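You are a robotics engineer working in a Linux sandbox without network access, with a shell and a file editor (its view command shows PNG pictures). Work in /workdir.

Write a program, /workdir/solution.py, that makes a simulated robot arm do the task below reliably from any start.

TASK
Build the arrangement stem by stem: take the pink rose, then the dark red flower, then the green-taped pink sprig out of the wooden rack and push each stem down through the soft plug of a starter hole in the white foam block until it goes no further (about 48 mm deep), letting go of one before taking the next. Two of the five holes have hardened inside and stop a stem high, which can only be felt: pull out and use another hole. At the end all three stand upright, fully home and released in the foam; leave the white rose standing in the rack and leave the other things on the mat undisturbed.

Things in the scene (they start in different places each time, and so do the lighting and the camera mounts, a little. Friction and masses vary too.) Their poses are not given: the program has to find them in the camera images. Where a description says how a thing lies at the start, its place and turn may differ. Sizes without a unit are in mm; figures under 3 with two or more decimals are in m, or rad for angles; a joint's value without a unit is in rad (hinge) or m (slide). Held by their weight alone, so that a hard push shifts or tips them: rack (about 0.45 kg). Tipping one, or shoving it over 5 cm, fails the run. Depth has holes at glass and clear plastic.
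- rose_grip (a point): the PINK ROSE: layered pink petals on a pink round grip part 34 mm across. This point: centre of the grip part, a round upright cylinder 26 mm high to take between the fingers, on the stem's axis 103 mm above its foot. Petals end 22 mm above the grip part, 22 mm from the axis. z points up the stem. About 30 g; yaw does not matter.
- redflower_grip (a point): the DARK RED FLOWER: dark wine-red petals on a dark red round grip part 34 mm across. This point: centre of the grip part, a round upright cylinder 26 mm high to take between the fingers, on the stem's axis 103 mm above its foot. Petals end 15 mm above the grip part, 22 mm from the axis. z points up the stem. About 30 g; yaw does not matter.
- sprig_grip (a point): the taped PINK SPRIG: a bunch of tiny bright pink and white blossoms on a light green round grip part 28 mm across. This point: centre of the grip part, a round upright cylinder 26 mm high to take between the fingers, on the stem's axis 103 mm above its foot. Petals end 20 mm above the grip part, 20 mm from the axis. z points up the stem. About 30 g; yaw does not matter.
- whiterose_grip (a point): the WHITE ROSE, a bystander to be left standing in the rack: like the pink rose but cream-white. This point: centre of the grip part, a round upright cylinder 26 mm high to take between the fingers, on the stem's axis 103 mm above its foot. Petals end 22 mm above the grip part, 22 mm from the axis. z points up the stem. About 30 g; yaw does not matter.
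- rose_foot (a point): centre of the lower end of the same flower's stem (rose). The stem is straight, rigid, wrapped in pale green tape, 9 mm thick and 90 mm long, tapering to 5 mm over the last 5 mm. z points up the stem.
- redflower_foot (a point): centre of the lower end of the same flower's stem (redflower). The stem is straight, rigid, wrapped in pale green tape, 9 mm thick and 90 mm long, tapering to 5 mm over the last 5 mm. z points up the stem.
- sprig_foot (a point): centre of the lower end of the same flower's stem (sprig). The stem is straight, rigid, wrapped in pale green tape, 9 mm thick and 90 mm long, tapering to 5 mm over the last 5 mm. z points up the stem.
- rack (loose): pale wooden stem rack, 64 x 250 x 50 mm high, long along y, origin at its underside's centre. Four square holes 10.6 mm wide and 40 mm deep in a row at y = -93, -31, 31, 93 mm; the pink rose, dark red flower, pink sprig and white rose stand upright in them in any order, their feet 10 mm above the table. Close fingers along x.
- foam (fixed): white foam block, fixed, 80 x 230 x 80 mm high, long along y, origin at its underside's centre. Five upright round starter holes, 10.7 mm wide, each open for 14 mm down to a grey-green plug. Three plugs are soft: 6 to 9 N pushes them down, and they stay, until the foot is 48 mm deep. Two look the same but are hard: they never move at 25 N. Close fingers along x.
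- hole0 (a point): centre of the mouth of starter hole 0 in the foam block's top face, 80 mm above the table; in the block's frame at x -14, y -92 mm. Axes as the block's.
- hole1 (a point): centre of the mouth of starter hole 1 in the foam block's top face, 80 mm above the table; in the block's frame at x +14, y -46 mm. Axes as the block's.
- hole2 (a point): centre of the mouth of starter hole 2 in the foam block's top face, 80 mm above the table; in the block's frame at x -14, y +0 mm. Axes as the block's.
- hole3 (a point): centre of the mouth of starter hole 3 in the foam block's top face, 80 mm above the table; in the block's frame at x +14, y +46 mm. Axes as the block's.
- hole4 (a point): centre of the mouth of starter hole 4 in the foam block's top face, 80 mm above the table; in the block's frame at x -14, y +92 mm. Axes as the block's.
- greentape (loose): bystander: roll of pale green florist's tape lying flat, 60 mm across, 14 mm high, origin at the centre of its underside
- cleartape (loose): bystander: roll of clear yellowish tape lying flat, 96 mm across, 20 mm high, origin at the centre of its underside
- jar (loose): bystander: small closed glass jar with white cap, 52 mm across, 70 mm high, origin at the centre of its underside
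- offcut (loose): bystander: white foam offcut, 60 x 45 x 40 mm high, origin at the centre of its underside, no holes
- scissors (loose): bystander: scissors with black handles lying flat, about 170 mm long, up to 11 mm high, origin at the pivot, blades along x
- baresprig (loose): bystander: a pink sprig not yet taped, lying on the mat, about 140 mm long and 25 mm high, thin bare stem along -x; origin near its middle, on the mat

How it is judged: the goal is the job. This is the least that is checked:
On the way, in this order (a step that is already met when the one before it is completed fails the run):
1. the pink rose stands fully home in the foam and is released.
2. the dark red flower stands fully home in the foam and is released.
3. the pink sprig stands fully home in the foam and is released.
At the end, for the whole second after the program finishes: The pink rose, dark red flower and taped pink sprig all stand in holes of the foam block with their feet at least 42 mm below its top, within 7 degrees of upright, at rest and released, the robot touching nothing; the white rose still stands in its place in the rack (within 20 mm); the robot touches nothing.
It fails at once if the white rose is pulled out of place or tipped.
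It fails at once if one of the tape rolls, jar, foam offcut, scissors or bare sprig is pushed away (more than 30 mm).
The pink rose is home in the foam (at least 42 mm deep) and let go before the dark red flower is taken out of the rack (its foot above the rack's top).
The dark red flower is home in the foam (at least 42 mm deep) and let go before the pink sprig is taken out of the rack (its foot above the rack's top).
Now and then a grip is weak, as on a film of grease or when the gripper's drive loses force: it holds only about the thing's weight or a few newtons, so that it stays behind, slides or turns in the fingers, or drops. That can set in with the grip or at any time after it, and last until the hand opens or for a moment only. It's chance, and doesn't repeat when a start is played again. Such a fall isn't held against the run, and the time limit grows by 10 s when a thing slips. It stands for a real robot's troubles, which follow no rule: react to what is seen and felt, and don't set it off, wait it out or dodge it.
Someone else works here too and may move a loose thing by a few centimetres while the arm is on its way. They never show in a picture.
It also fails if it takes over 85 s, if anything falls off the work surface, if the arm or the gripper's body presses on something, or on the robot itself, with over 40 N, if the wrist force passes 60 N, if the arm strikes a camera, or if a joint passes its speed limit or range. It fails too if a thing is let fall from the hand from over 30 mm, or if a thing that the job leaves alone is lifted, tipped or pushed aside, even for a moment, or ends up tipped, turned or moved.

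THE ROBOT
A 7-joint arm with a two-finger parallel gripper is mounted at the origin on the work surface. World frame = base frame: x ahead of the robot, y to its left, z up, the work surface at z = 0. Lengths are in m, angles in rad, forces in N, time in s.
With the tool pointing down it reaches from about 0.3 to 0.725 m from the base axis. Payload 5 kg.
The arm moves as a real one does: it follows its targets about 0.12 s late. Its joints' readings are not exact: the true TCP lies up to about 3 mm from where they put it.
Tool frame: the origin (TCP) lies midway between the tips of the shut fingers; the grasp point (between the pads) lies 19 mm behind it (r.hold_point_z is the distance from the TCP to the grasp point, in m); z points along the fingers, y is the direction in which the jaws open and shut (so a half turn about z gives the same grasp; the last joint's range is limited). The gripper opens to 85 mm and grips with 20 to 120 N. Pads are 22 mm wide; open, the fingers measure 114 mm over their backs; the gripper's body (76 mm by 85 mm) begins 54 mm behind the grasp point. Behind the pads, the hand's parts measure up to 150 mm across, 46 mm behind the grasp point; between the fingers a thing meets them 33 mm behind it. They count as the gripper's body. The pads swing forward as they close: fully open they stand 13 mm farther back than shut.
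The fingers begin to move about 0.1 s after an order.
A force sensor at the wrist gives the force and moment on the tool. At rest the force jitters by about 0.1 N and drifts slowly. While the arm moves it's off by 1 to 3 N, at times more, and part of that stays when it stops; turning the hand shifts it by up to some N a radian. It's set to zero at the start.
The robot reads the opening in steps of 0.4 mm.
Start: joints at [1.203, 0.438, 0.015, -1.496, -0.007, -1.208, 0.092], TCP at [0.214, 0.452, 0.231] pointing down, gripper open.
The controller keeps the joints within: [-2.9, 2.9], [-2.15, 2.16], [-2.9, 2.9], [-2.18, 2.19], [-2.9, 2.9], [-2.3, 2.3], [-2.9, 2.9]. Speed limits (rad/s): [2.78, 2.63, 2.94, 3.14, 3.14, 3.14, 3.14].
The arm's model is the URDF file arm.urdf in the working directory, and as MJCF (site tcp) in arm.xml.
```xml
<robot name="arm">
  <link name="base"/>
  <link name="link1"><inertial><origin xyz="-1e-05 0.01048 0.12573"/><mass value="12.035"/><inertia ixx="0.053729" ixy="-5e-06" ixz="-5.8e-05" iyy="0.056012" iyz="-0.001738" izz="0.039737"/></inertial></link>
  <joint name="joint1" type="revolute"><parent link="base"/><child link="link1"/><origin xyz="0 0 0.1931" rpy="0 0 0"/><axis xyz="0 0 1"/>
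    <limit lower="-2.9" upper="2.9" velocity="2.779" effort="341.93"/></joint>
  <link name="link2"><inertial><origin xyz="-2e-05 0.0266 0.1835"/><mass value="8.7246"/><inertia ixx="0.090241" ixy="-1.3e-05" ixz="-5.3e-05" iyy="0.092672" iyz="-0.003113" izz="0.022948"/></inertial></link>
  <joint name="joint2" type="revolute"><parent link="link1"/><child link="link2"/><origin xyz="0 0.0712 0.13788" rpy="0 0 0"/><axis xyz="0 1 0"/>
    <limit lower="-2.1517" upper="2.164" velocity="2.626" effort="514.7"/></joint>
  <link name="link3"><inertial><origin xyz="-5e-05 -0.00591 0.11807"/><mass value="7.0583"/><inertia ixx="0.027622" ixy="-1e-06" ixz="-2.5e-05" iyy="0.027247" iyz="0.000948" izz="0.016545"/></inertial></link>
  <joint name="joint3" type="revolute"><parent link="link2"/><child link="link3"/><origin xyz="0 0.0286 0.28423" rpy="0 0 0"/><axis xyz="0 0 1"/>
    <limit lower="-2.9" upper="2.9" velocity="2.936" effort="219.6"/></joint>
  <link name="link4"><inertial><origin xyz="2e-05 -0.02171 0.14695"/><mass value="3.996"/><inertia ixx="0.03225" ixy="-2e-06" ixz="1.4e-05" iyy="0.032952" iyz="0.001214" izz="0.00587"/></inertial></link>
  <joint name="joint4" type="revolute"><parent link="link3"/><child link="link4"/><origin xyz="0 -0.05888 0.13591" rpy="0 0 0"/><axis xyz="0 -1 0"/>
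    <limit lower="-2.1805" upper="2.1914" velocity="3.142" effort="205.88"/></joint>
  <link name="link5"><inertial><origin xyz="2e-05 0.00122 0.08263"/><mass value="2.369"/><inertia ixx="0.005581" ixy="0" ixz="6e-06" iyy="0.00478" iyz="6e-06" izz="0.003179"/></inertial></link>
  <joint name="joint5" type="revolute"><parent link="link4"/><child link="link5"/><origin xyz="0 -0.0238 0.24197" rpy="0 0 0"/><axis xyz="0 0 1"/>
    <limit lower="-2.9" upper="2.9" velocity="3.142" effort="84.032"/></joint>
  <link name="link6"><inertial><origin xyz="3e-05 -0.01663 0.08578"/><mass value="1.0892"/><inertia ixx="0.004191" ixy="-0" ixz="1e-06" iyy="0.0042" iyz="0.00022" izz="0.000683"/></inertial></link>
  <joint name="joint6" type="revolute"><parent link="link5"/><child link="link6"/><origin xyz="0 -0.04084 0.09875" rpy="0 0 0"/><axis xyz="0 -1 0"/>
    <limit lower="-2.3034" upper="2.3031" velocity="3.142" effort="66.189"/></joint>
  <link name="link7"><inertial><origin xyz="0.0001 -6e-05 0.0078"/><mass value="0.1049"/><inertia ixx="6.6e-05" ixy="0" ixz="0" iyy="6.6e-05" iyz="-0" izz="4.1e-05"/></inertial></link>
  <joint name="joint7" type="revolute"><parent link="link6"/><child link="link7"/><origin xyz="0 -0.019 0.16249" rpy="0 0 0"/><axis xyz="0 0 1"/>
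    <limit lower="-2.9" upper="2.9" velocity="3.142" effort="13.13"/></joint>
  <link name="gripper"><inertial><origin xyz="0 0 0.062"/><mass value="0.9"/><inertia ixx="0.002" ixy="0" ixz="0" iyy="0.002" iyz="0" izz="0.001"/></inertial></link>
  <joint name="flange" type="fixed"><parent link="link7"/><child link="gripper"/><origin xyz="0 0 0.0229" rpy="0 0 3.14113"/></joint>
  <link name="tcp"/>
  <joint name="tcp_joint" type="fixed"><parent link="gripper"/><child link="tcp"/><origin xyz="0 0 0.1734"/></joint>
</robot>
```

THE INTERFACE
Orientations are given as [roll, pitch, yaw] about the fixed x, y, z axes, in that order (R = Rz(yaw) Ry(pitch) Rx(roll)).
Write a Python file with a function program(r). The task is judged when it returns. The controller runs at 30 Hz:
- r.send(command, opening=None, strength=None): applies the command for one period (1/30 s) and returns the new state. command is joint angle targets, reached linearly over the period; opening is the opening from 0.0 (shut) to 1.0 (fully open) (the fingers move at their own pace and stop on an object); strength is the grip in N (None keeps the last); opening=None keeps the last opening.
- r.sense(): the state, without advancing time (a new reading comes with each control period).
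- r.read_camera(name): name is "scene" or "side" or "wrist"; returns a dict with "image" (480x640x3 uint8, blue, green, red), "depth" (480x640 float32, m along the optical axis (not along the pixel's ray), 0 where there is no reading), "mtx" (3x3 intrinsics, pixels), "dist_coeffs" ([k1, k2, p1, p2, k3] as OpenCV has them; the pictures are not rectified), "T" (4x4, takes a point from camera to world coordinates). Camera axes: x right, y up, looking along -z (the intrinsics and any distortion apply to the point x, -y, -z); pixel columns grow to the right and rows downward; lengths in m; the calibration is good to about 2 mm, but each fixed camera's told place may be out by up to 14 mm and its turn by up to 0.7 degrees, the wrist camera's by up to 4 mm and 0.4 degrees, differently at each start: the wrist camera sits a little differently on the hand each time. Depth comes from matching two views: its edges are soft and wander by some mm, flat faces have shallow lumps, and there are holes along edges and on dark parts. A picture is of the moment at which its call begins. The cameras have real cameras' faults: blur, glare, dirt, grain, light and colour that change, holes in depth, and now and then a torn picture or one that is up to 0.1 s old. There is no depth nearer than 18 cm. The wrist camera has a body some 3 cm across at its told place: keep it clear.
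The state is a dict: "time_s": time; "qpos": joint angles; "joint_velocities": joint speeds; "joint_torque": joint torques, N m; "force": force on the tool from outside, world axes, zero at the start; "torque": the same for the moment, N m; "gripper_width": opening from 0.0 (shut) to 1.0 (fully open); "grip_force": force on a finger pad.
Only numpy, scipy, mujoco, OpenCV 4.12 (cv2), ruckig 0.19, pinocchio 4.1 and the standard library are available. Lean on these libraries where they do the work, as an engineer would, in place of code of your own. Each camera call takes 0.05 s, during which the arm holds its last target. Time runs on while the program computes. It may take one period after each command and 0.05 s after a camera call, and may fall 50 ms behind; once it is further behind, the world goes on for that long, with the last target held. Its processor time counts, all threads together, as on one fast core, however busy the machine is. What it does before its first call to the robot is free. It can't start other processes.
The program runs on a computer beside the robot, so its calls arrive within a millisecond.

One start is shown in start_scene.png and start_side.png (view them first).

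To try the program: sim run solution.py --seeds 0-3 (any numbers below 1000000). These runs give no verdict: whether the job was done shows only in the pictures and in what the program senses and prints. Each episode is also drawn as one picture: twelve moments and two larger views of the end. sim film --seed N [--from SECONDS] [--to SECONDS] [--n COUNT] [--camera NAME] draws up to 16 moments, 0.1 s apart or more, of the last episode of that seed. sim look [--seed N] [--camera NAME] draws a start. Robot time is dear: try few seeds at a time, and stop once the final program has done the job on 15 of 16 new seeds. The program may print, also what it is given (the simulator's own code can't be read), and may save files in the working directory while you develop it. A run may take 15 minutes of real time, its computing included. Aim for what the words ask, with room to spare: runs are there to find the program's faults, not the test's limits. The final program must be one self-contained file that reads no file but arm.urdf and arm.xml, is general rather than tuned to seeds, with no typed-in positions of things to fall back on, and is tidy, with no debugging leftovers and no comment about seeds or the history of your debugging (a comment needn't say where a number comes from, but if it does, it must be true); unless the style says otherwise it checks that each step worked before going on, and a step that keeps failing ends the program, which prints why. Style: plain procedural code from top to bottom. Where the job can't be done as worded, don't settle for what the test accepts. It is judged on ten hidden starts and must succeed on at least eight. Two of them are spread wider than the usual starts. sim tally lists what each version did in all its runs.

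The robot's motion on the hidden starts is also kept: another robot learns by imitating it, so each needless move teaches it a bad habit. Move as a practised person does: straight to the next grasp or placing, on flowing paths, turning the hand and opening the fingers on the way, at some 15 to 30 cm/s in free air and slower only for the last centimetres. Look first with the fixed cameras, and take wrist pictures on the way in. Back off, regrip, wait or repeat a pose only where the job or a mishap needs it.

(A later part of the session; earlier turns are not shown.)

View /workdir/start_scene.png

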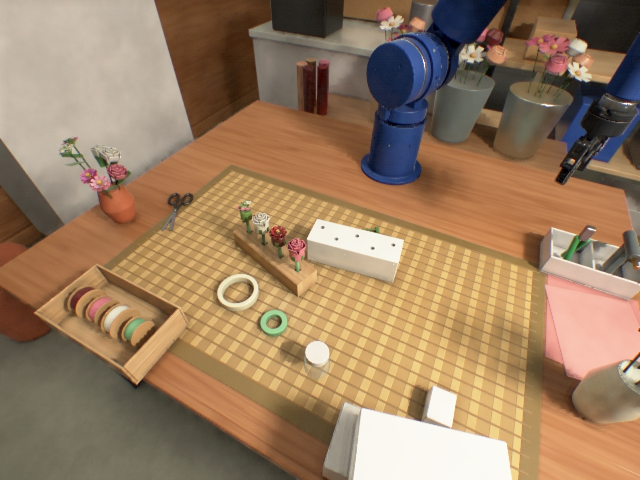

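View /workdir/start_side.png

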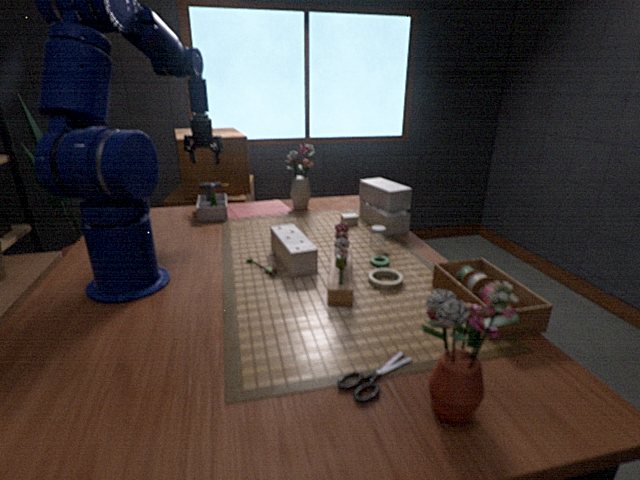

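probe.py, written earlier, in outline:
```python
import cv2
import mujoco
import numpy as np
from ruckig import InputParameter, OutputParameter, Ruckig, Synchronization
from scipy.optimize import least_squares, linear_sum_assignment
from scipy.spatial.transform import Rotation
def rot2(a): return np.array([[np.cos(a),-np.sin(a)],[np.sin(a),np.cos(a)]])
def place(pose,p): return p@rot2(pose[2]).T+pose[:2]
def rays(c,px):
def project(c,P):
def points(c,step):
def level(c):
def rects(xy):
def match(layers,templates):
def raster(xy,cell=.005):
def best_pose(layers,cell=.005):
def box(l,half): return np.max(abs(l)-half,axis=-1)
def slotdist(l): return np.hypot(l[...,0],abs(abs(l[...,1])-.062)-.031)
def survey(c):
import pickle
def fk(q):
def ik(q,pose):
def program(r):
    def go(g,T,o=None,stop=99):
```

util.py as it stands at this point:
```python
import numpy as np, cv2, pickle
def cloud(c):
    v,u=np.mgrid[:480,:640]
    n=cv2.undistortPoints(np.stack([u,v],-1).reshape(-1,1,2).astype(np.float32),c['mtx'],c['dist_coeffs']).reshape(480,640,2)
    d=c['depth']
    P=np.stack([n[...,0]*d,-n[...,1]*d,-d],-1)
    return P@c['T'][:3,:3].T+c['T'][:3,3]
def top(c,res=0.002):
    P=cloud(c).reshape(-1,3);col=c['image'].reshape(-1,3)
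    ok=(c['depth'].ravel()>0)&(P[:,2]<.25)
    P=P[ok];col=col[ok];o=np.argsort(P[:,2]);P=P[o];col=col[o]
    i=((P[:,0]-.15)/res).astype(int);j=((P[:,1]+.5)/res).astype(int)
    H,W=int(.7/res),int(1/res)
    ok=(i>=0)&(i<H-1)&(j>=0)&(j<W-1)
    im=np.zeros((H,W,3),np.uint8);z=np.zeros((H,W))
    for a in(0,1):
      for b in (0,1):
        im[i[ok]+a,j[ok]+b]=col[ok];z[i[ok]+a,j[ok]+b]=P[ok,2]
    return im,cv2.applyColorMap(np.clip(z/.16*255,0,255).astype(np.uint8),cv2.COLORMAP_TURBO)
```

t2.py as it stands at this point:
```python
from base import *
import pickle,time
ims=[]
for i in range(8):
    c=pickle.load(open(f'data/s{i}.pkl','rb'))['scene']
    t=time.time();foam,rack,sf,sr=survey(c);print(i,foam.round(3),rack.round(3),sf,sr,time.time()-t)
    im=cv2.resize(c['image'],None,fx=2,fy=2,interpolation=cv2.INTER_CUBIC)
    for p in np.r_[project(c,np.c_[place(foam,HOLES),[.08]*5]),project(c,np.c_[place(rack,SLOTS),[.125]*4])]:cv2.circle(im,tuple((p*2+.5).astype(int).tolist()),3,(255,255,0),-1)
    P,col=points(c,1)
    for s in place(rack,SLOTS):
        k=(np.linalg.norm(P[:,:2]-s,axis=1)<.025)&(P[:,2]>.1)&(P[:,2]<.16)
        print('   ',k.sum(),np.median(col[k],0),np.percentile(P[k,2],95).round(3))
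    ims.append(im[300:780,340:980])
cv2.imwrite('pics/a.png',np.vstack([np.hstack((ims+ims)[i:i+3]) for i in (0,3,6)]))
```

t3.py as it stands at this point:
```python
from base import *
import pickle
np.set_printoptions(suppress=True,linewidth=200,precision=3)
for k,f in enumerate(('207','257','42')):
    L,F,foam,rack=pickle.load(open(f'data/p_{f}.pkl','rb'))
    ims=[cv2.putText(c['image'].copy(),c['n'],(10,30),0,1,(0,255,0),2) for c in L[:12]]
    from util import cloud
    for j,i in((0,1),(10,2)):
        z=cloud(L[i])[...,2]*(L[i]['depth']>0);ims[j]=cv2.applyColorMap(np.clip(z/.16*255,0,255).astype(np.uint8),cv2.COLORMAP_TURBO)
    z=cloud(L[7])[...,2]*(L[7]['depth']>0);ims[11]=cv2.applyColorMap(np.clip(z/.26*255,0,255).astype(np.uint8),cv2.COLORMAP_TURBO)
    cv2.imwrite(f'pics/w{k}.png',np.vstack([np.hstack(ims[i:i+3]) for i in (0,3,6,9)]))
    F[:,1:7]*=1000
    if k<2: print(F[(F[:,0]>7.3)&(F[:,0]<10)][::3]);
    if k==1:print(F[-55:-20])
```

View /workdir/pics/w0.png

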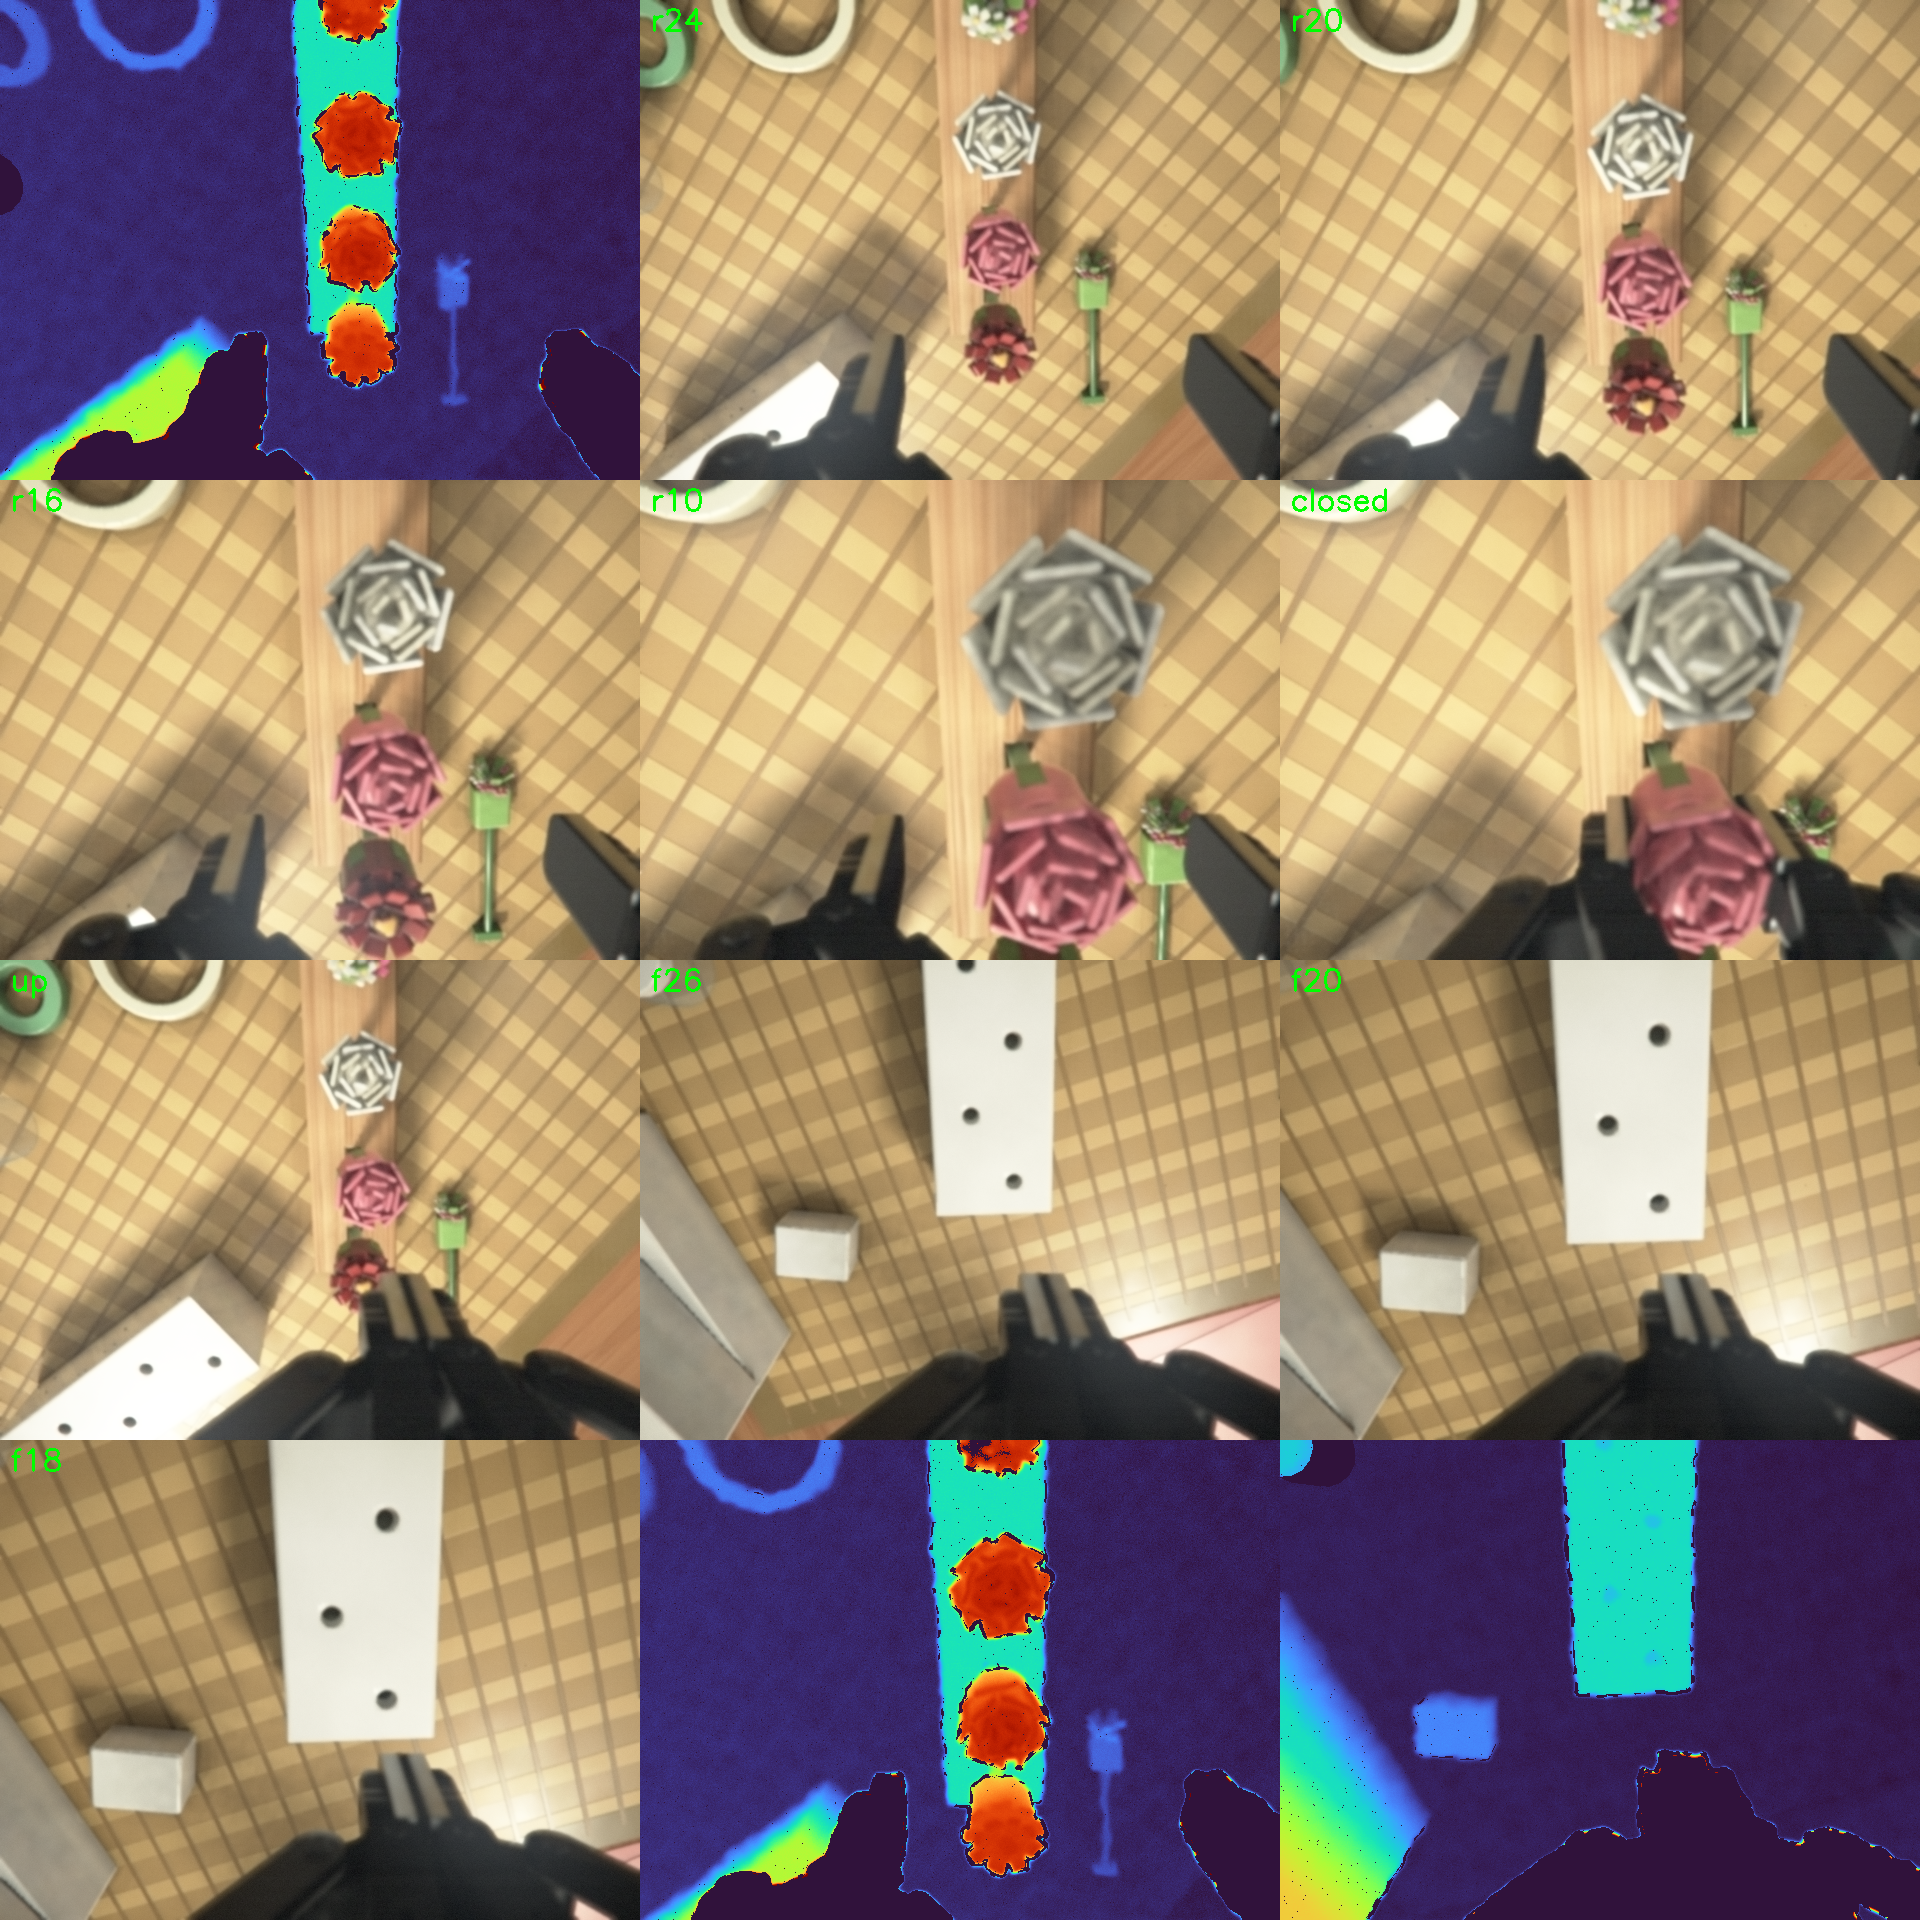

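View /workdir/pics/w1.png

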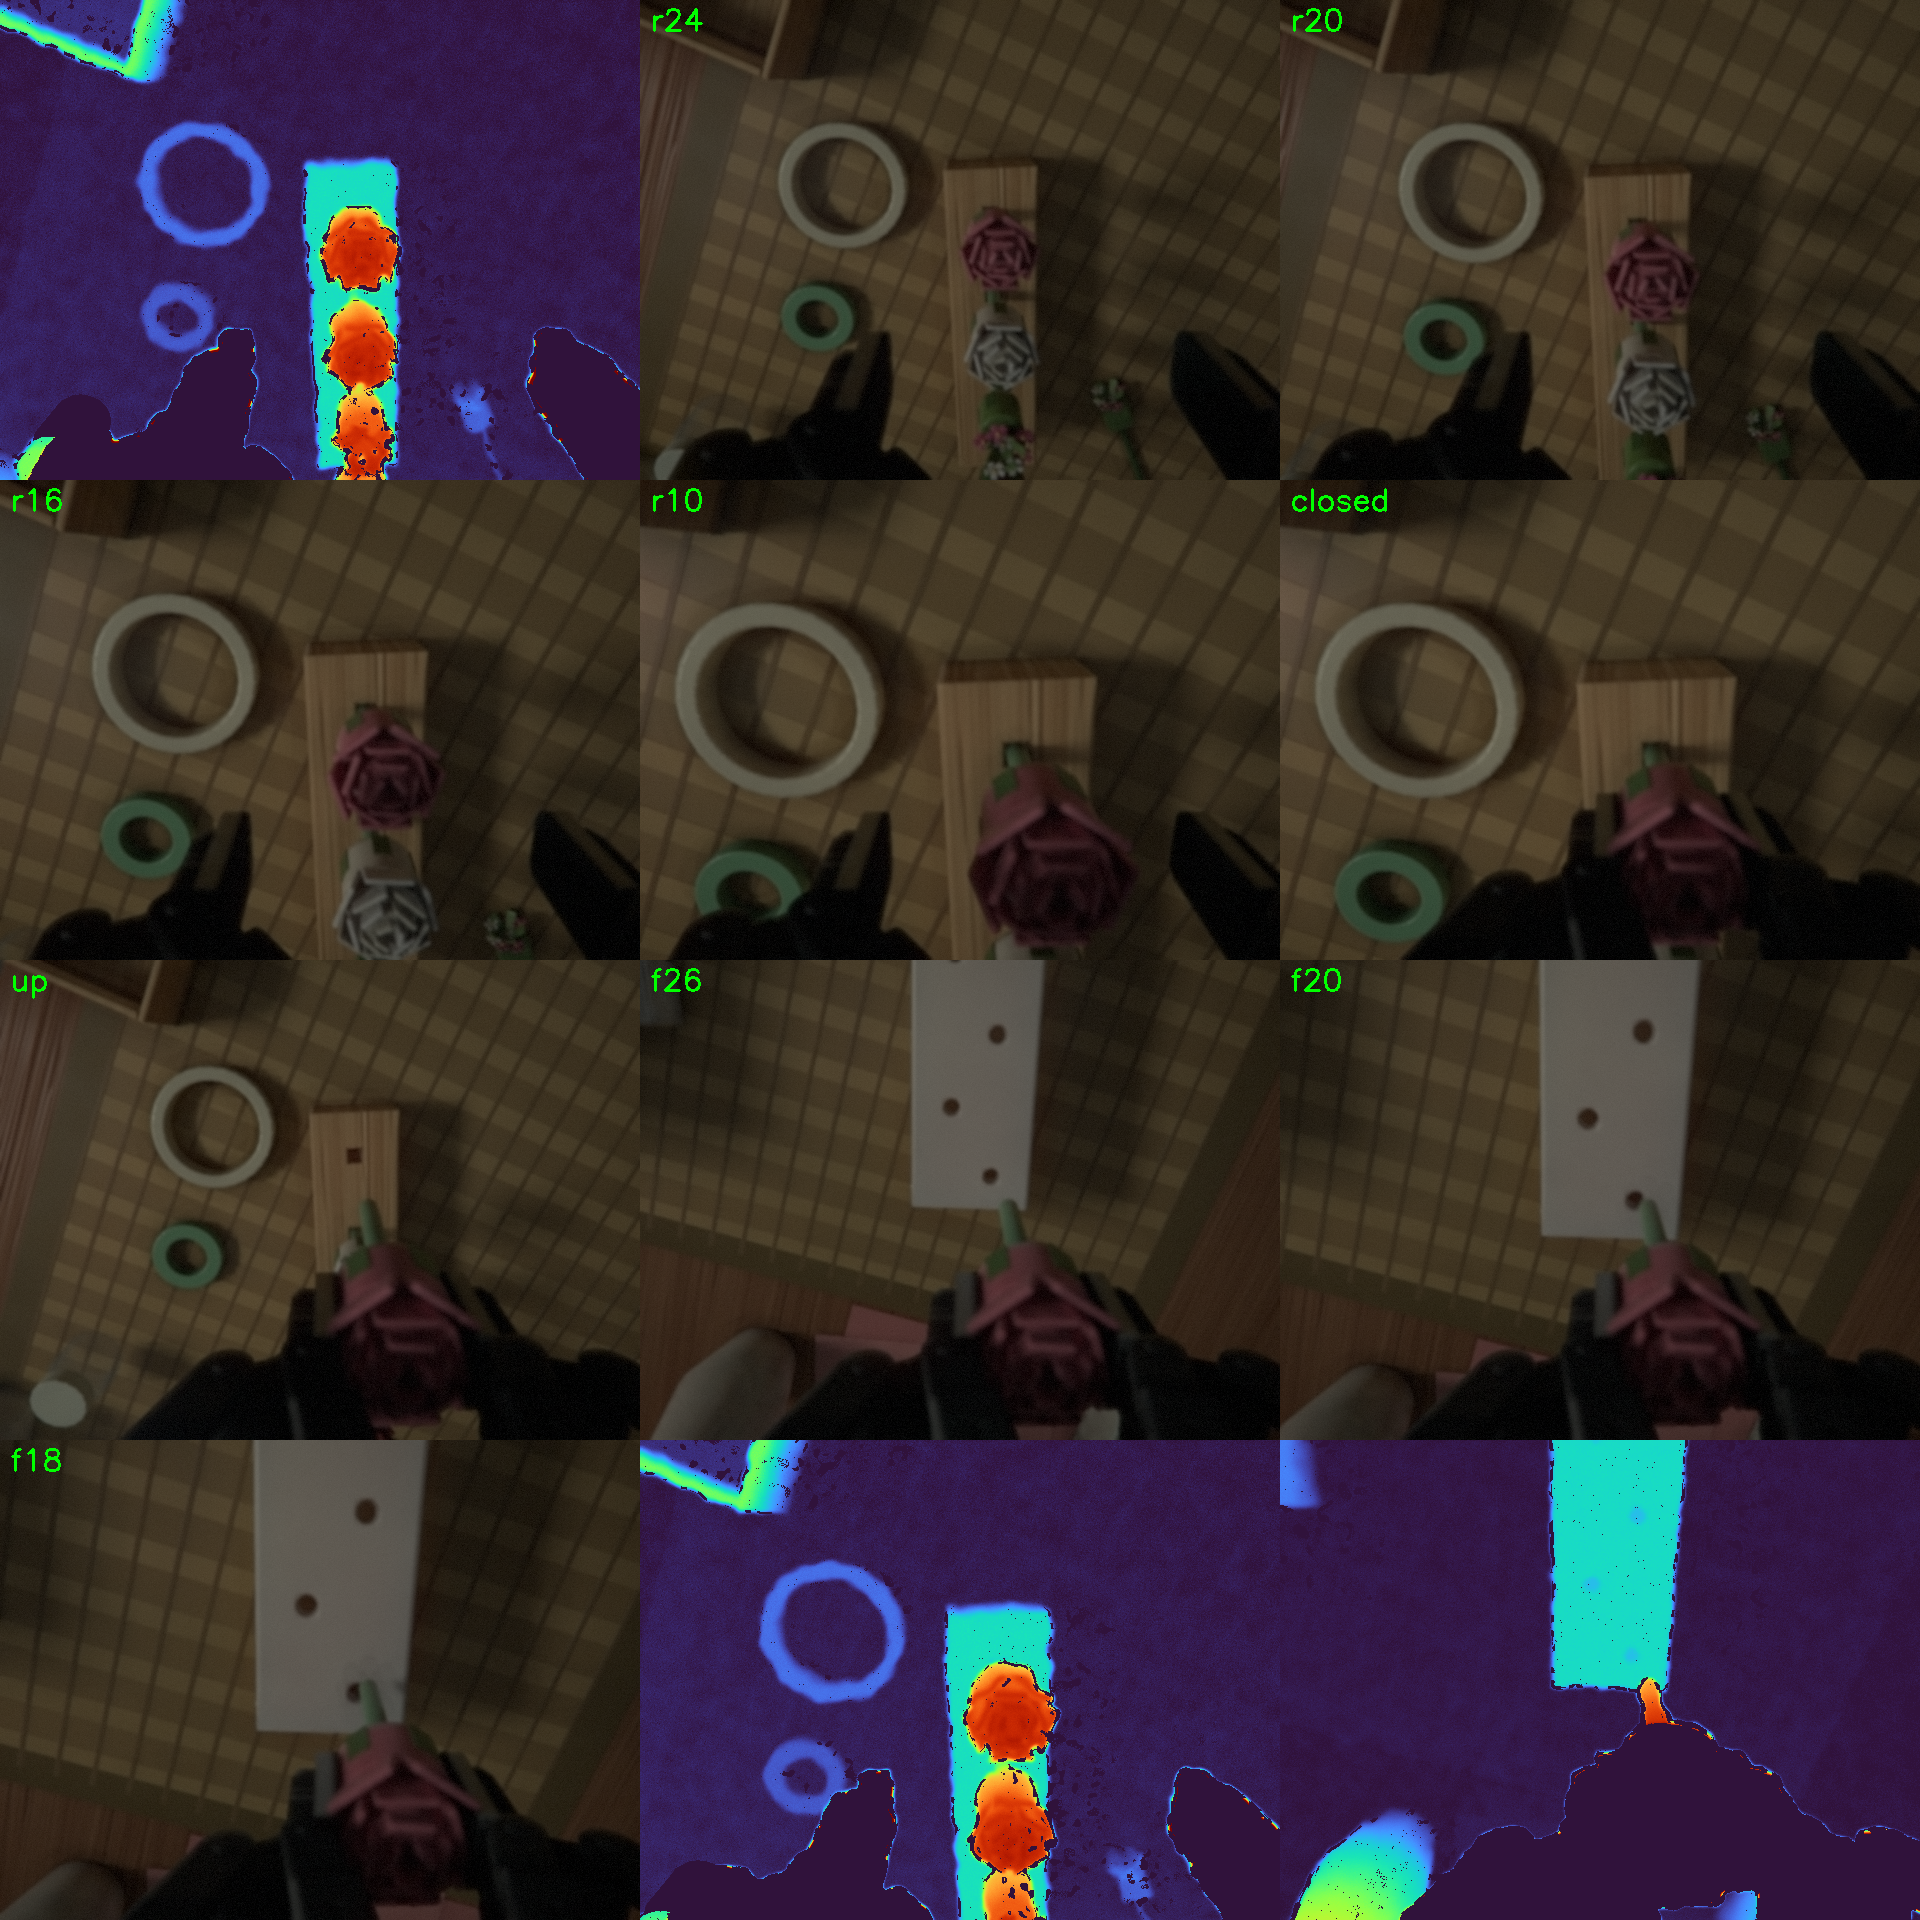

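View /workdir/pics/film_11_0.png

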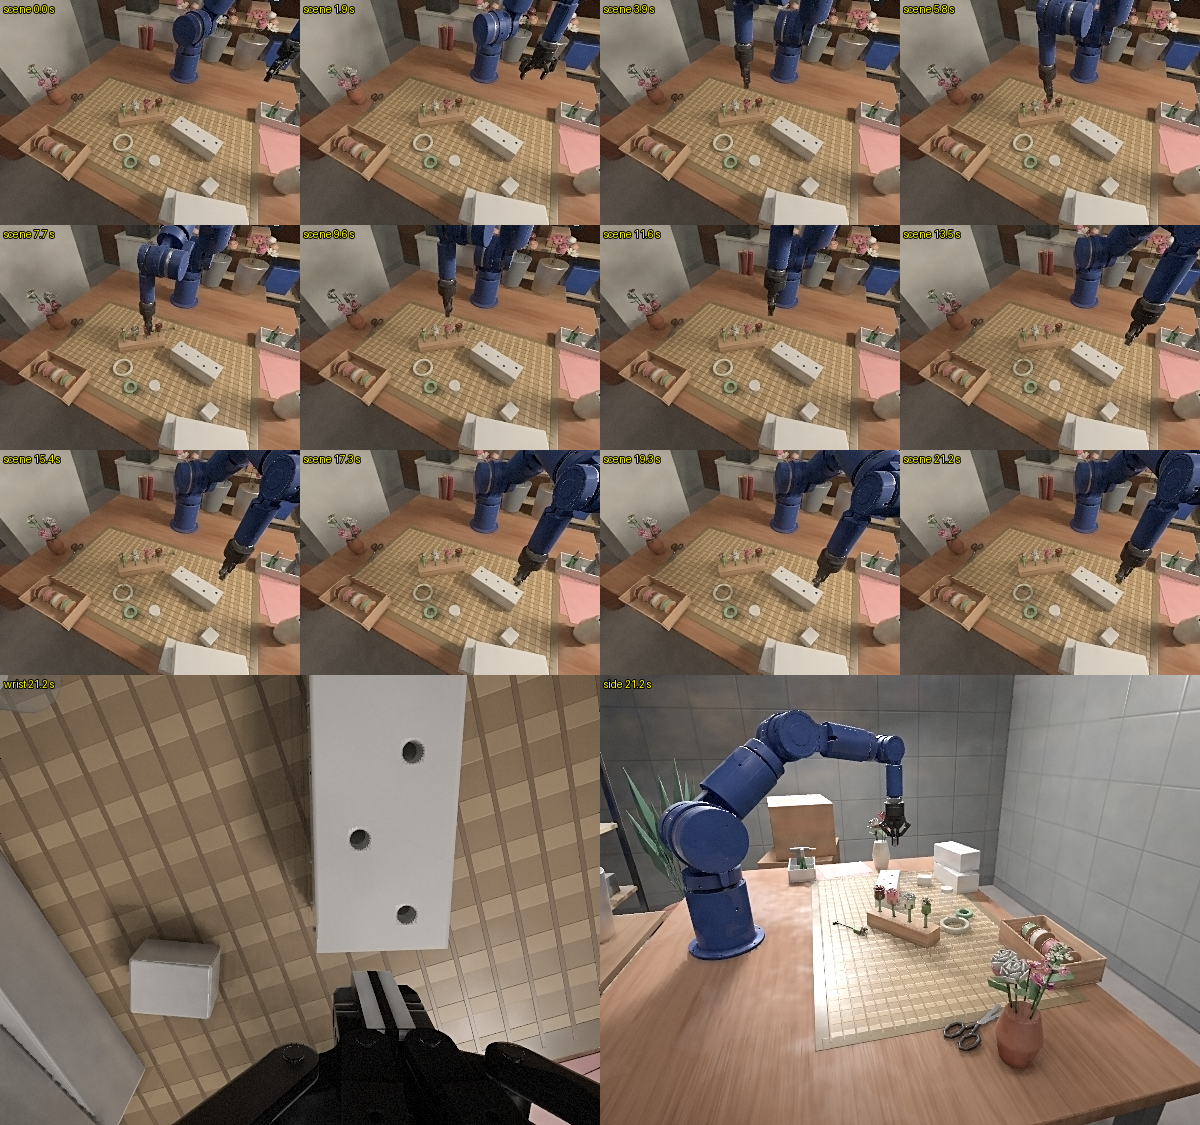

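```bash
cd /workdir; cat > t4.py <<'E'
from probe import *
from util import cloud
from scipy.ndimage import map_coordinates, gaussian_filter1d
np.set_printoptions(suppress=True,linewidth=200,precision=2)
def edges(c,p,R):
    im=c['image'].astype(float);w=im[...,2]-.6*im[...,0]
    s=np.linspace(-.008,.008,81);t=np.linspace(0,1,15);out=[]
    for sd in(-1,1):
        for a,b,n in(([-.006,sd*.043,-.013],[.003,sd*.043,-.013],[0,-sd,0]),([.009,sd*.0455,-.013],[.009,sd*.048,-.013],[1,0,0])):
            a,b,n=map(np.array,(a,b,n))
            sh=np.array([0,-sd*out[-1],0]) if n[0] else 0
            P=a+sh+t[:,None,None]*(b-a)+s[None,:,None]*n
            px=project(c,P@R.T+p)
            pr=map_coordinates(w,px.T[::-1],order=1).reshape(15,81).mean(0)
            out.append(s[gaussian_filter1d(pr,2.5,order=1).argmax()])
    return np.array(out)*1000
for i in range(8):
    d=pickle.load(open(f'data/s{i}.pkl','rb'));print(i,edges(d['wrist'],*fk(d['state']['qpos'])))
ims=[]
for f in('207','257','42'):
    L,F,foam,rack=pickle.load(open(f'data/p_{f}.pkl','rb'))
    print(f,[edges(c,*c['tcp']) for c in L[:3]])
    for c in L[1:12]:
        P=cloud(c);z=P[...,2][c['depth']>0]
        print(c['n'],[round(float(np.median(z[abs(z-h)<.008])*1000),1) if (abs(z-h)<.008).sum()>3000 else None for h in(0,.05,.08)])
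    if f=='207':continue
    row=[]
    for c in L[6:11]:
        p,R=c['tcp'];P=(cloud(c)-p)@R*1000
        m=(c['depth']>0)&(P[...,2]<100)&(P[...,2]>40)&(abs(P[...,1])<10)
        m=cv2.erode(m.astype(np.uint8),np.ones((1,7)))>0
        if c['n'] in('f26','f20'):print(c['n'],np.array([np.r_[v,np.median(P[v][m[v]],0)] for v in range(230,290,4) if m[v].any()]).T)
        im=c['image'][200:296,325:421].astype(float);g=cv2.GaussianBlur(im,(0,0),1);g=np.log(g[...,1]/g[...,2])
        row.append(cv2.resize(np.vstack([im*250/im.max(),np.dstack([np.clip(128+g*400,0,255)]*3),cv2.applyColorMap(np.clip((c['depth'][200:296,325:421]-.18)*2200,0,255).astype(np.uint8),cv2.COLORMAP_TURBO)]).astype(np.uint8),None,fx=3,fy=3,interpolation=0))
    ims.append(np.hstack(row))
cv2.imwrite('pics/a.png',np.vstack(ims))
E
python t4.py
```

View /workdir/pics/a.png

```text
0 [ 1.8 -3.6 -2.  -3.2]
1 [-2.  -2.6  2.  -2.4]
2 [ 1.4 -3.4 -0.6 -3.8]
3 [ 0.6 -1.2 -1.2 -1.2]
4 [1.2 1.6 1.2 2.2]
5 [ 2.2  3.2 -0.6  3. ]
6 [ 1.6 -2.4 -3.  -2. ]
7 [-0.6 -1.4  0.4 -1. ]
207 [array([ 1.8, -3.6, -2. , -3.2]), array([ 2.2, -3.6, -2. , -3.2]), array([ 2. , -4. , -2. , -3.2])]
r24 [4.2, 53.0, 83.7]
r20 [4.2, 52.9, None]
r16 [4.1, 52.8, None]
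r10 [3.9, 52.7, None]
closed [3.9, 52.6, None]
up [4.2, 52.9, 84.1]
f26 [4.0, 44.6, 82.6]
f20 [4.0, 44.1, 82.6]
f18 [4.0, 43.9, 82.6]
f18b [4.0, 44.2, 82.4]
touch [4.0, 44.0, 82.4]
257 [array([-2. , -2.6,  2. , -2.4]), array([-2. , -2.6,  2.2, -2.4]), array([-2. , -2.8,  2.2, -2.6])]
r24 [2.2, 51.3, None]
r20 [2.3, 51.5, None]
r16 [2.3, 51.5, None]
r10 [2.4, 51.6, None]
closed [2.4, 51.5, None]
up [2.1, 51.1, None]
f26 [2.0, None, 81.0]
f20 [2.2, None, 81.2]
f18 [2.2, None, 81.2]
f18b [2.2, None, 81.2]
touch [2.3, None, 81.2]
f26 [[242.   246.   250.   254.   258.   262.   266.   270.  ]
 [  3.68   3.88   3.39   3.29   3.46   3.54   4.04   4.01]
 [ -1.37  -1.93  -2.3   -2.29  -2.49  -3.85  -2.53  -2.3 ]
 [ 80.13  73.57  69.28  64.08  58.43  53.24  47.18  42.75]]
f20 [[242.   246.   250.   254.   258.   262.   266.   270.   274.  ]
 [  2.2    3.16   3.01   3.14   3.45   3.21   4.13   3.44   1.28]
 [ -1.67  -1.98  -2.24  -2.4   -2.3   -2.86  -2.93  -4.27  -5.5 ]
 [ 84.62  75.7   70.41  64.55  58.5   54.14  46.98  44.22  45.15]]
42 [array([ 1.4, -3.4, -0.8, -3.8]), array([ 1.8, -3.2, -0.6, -3.6]), array([ 1.4, -3.2, -0.6, -3.6])]
r24 [4.1, 52.7, 83.2]
r20 [3.8, 52.5, None]
r16 [3.5, 52.3, None]
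r10 [3.0, 52.0, None]
closed [3.0, 51.9, None]
up [4.1, 52.9, None]
f26 [4.2, None, 82.7]
f20 [3.8, None, 82.3]
f18 [3.6, None, 82.2]
f18b [3.6, None, 82.3]
touch [3.5, None, 82.2]
f26 [[242.   246.   250.   254.   258.   262.   266.   270.   274.  ]
 [  1.94   2.95   2.87   3.06   2.55   3.43   3.56   3.45   2.17]
 [ -0.04   0.26   0.21   0.11  -1.36  -0.36  -0.45  -0.4   -1.79]
 [ 85.39  76.31  70.78  64.75  60.89  53.56  48.44  44.17  42.95]]
f20 [[242.   246.   250.   254.   258.   262.   266.   270.   274.  ]
 [  2.83   2.86   2.72   2.02   2.51   2.96   3.56   3.54   1.27]
 [ -0.38  -0.32   0.51  -1.69  -0.74  -0.84  -0.88  -0.04  -1.98]
 [ 82.7   76.58  71.23  67.66  61.03  54.8   48.47  43.97  45.16]]
```

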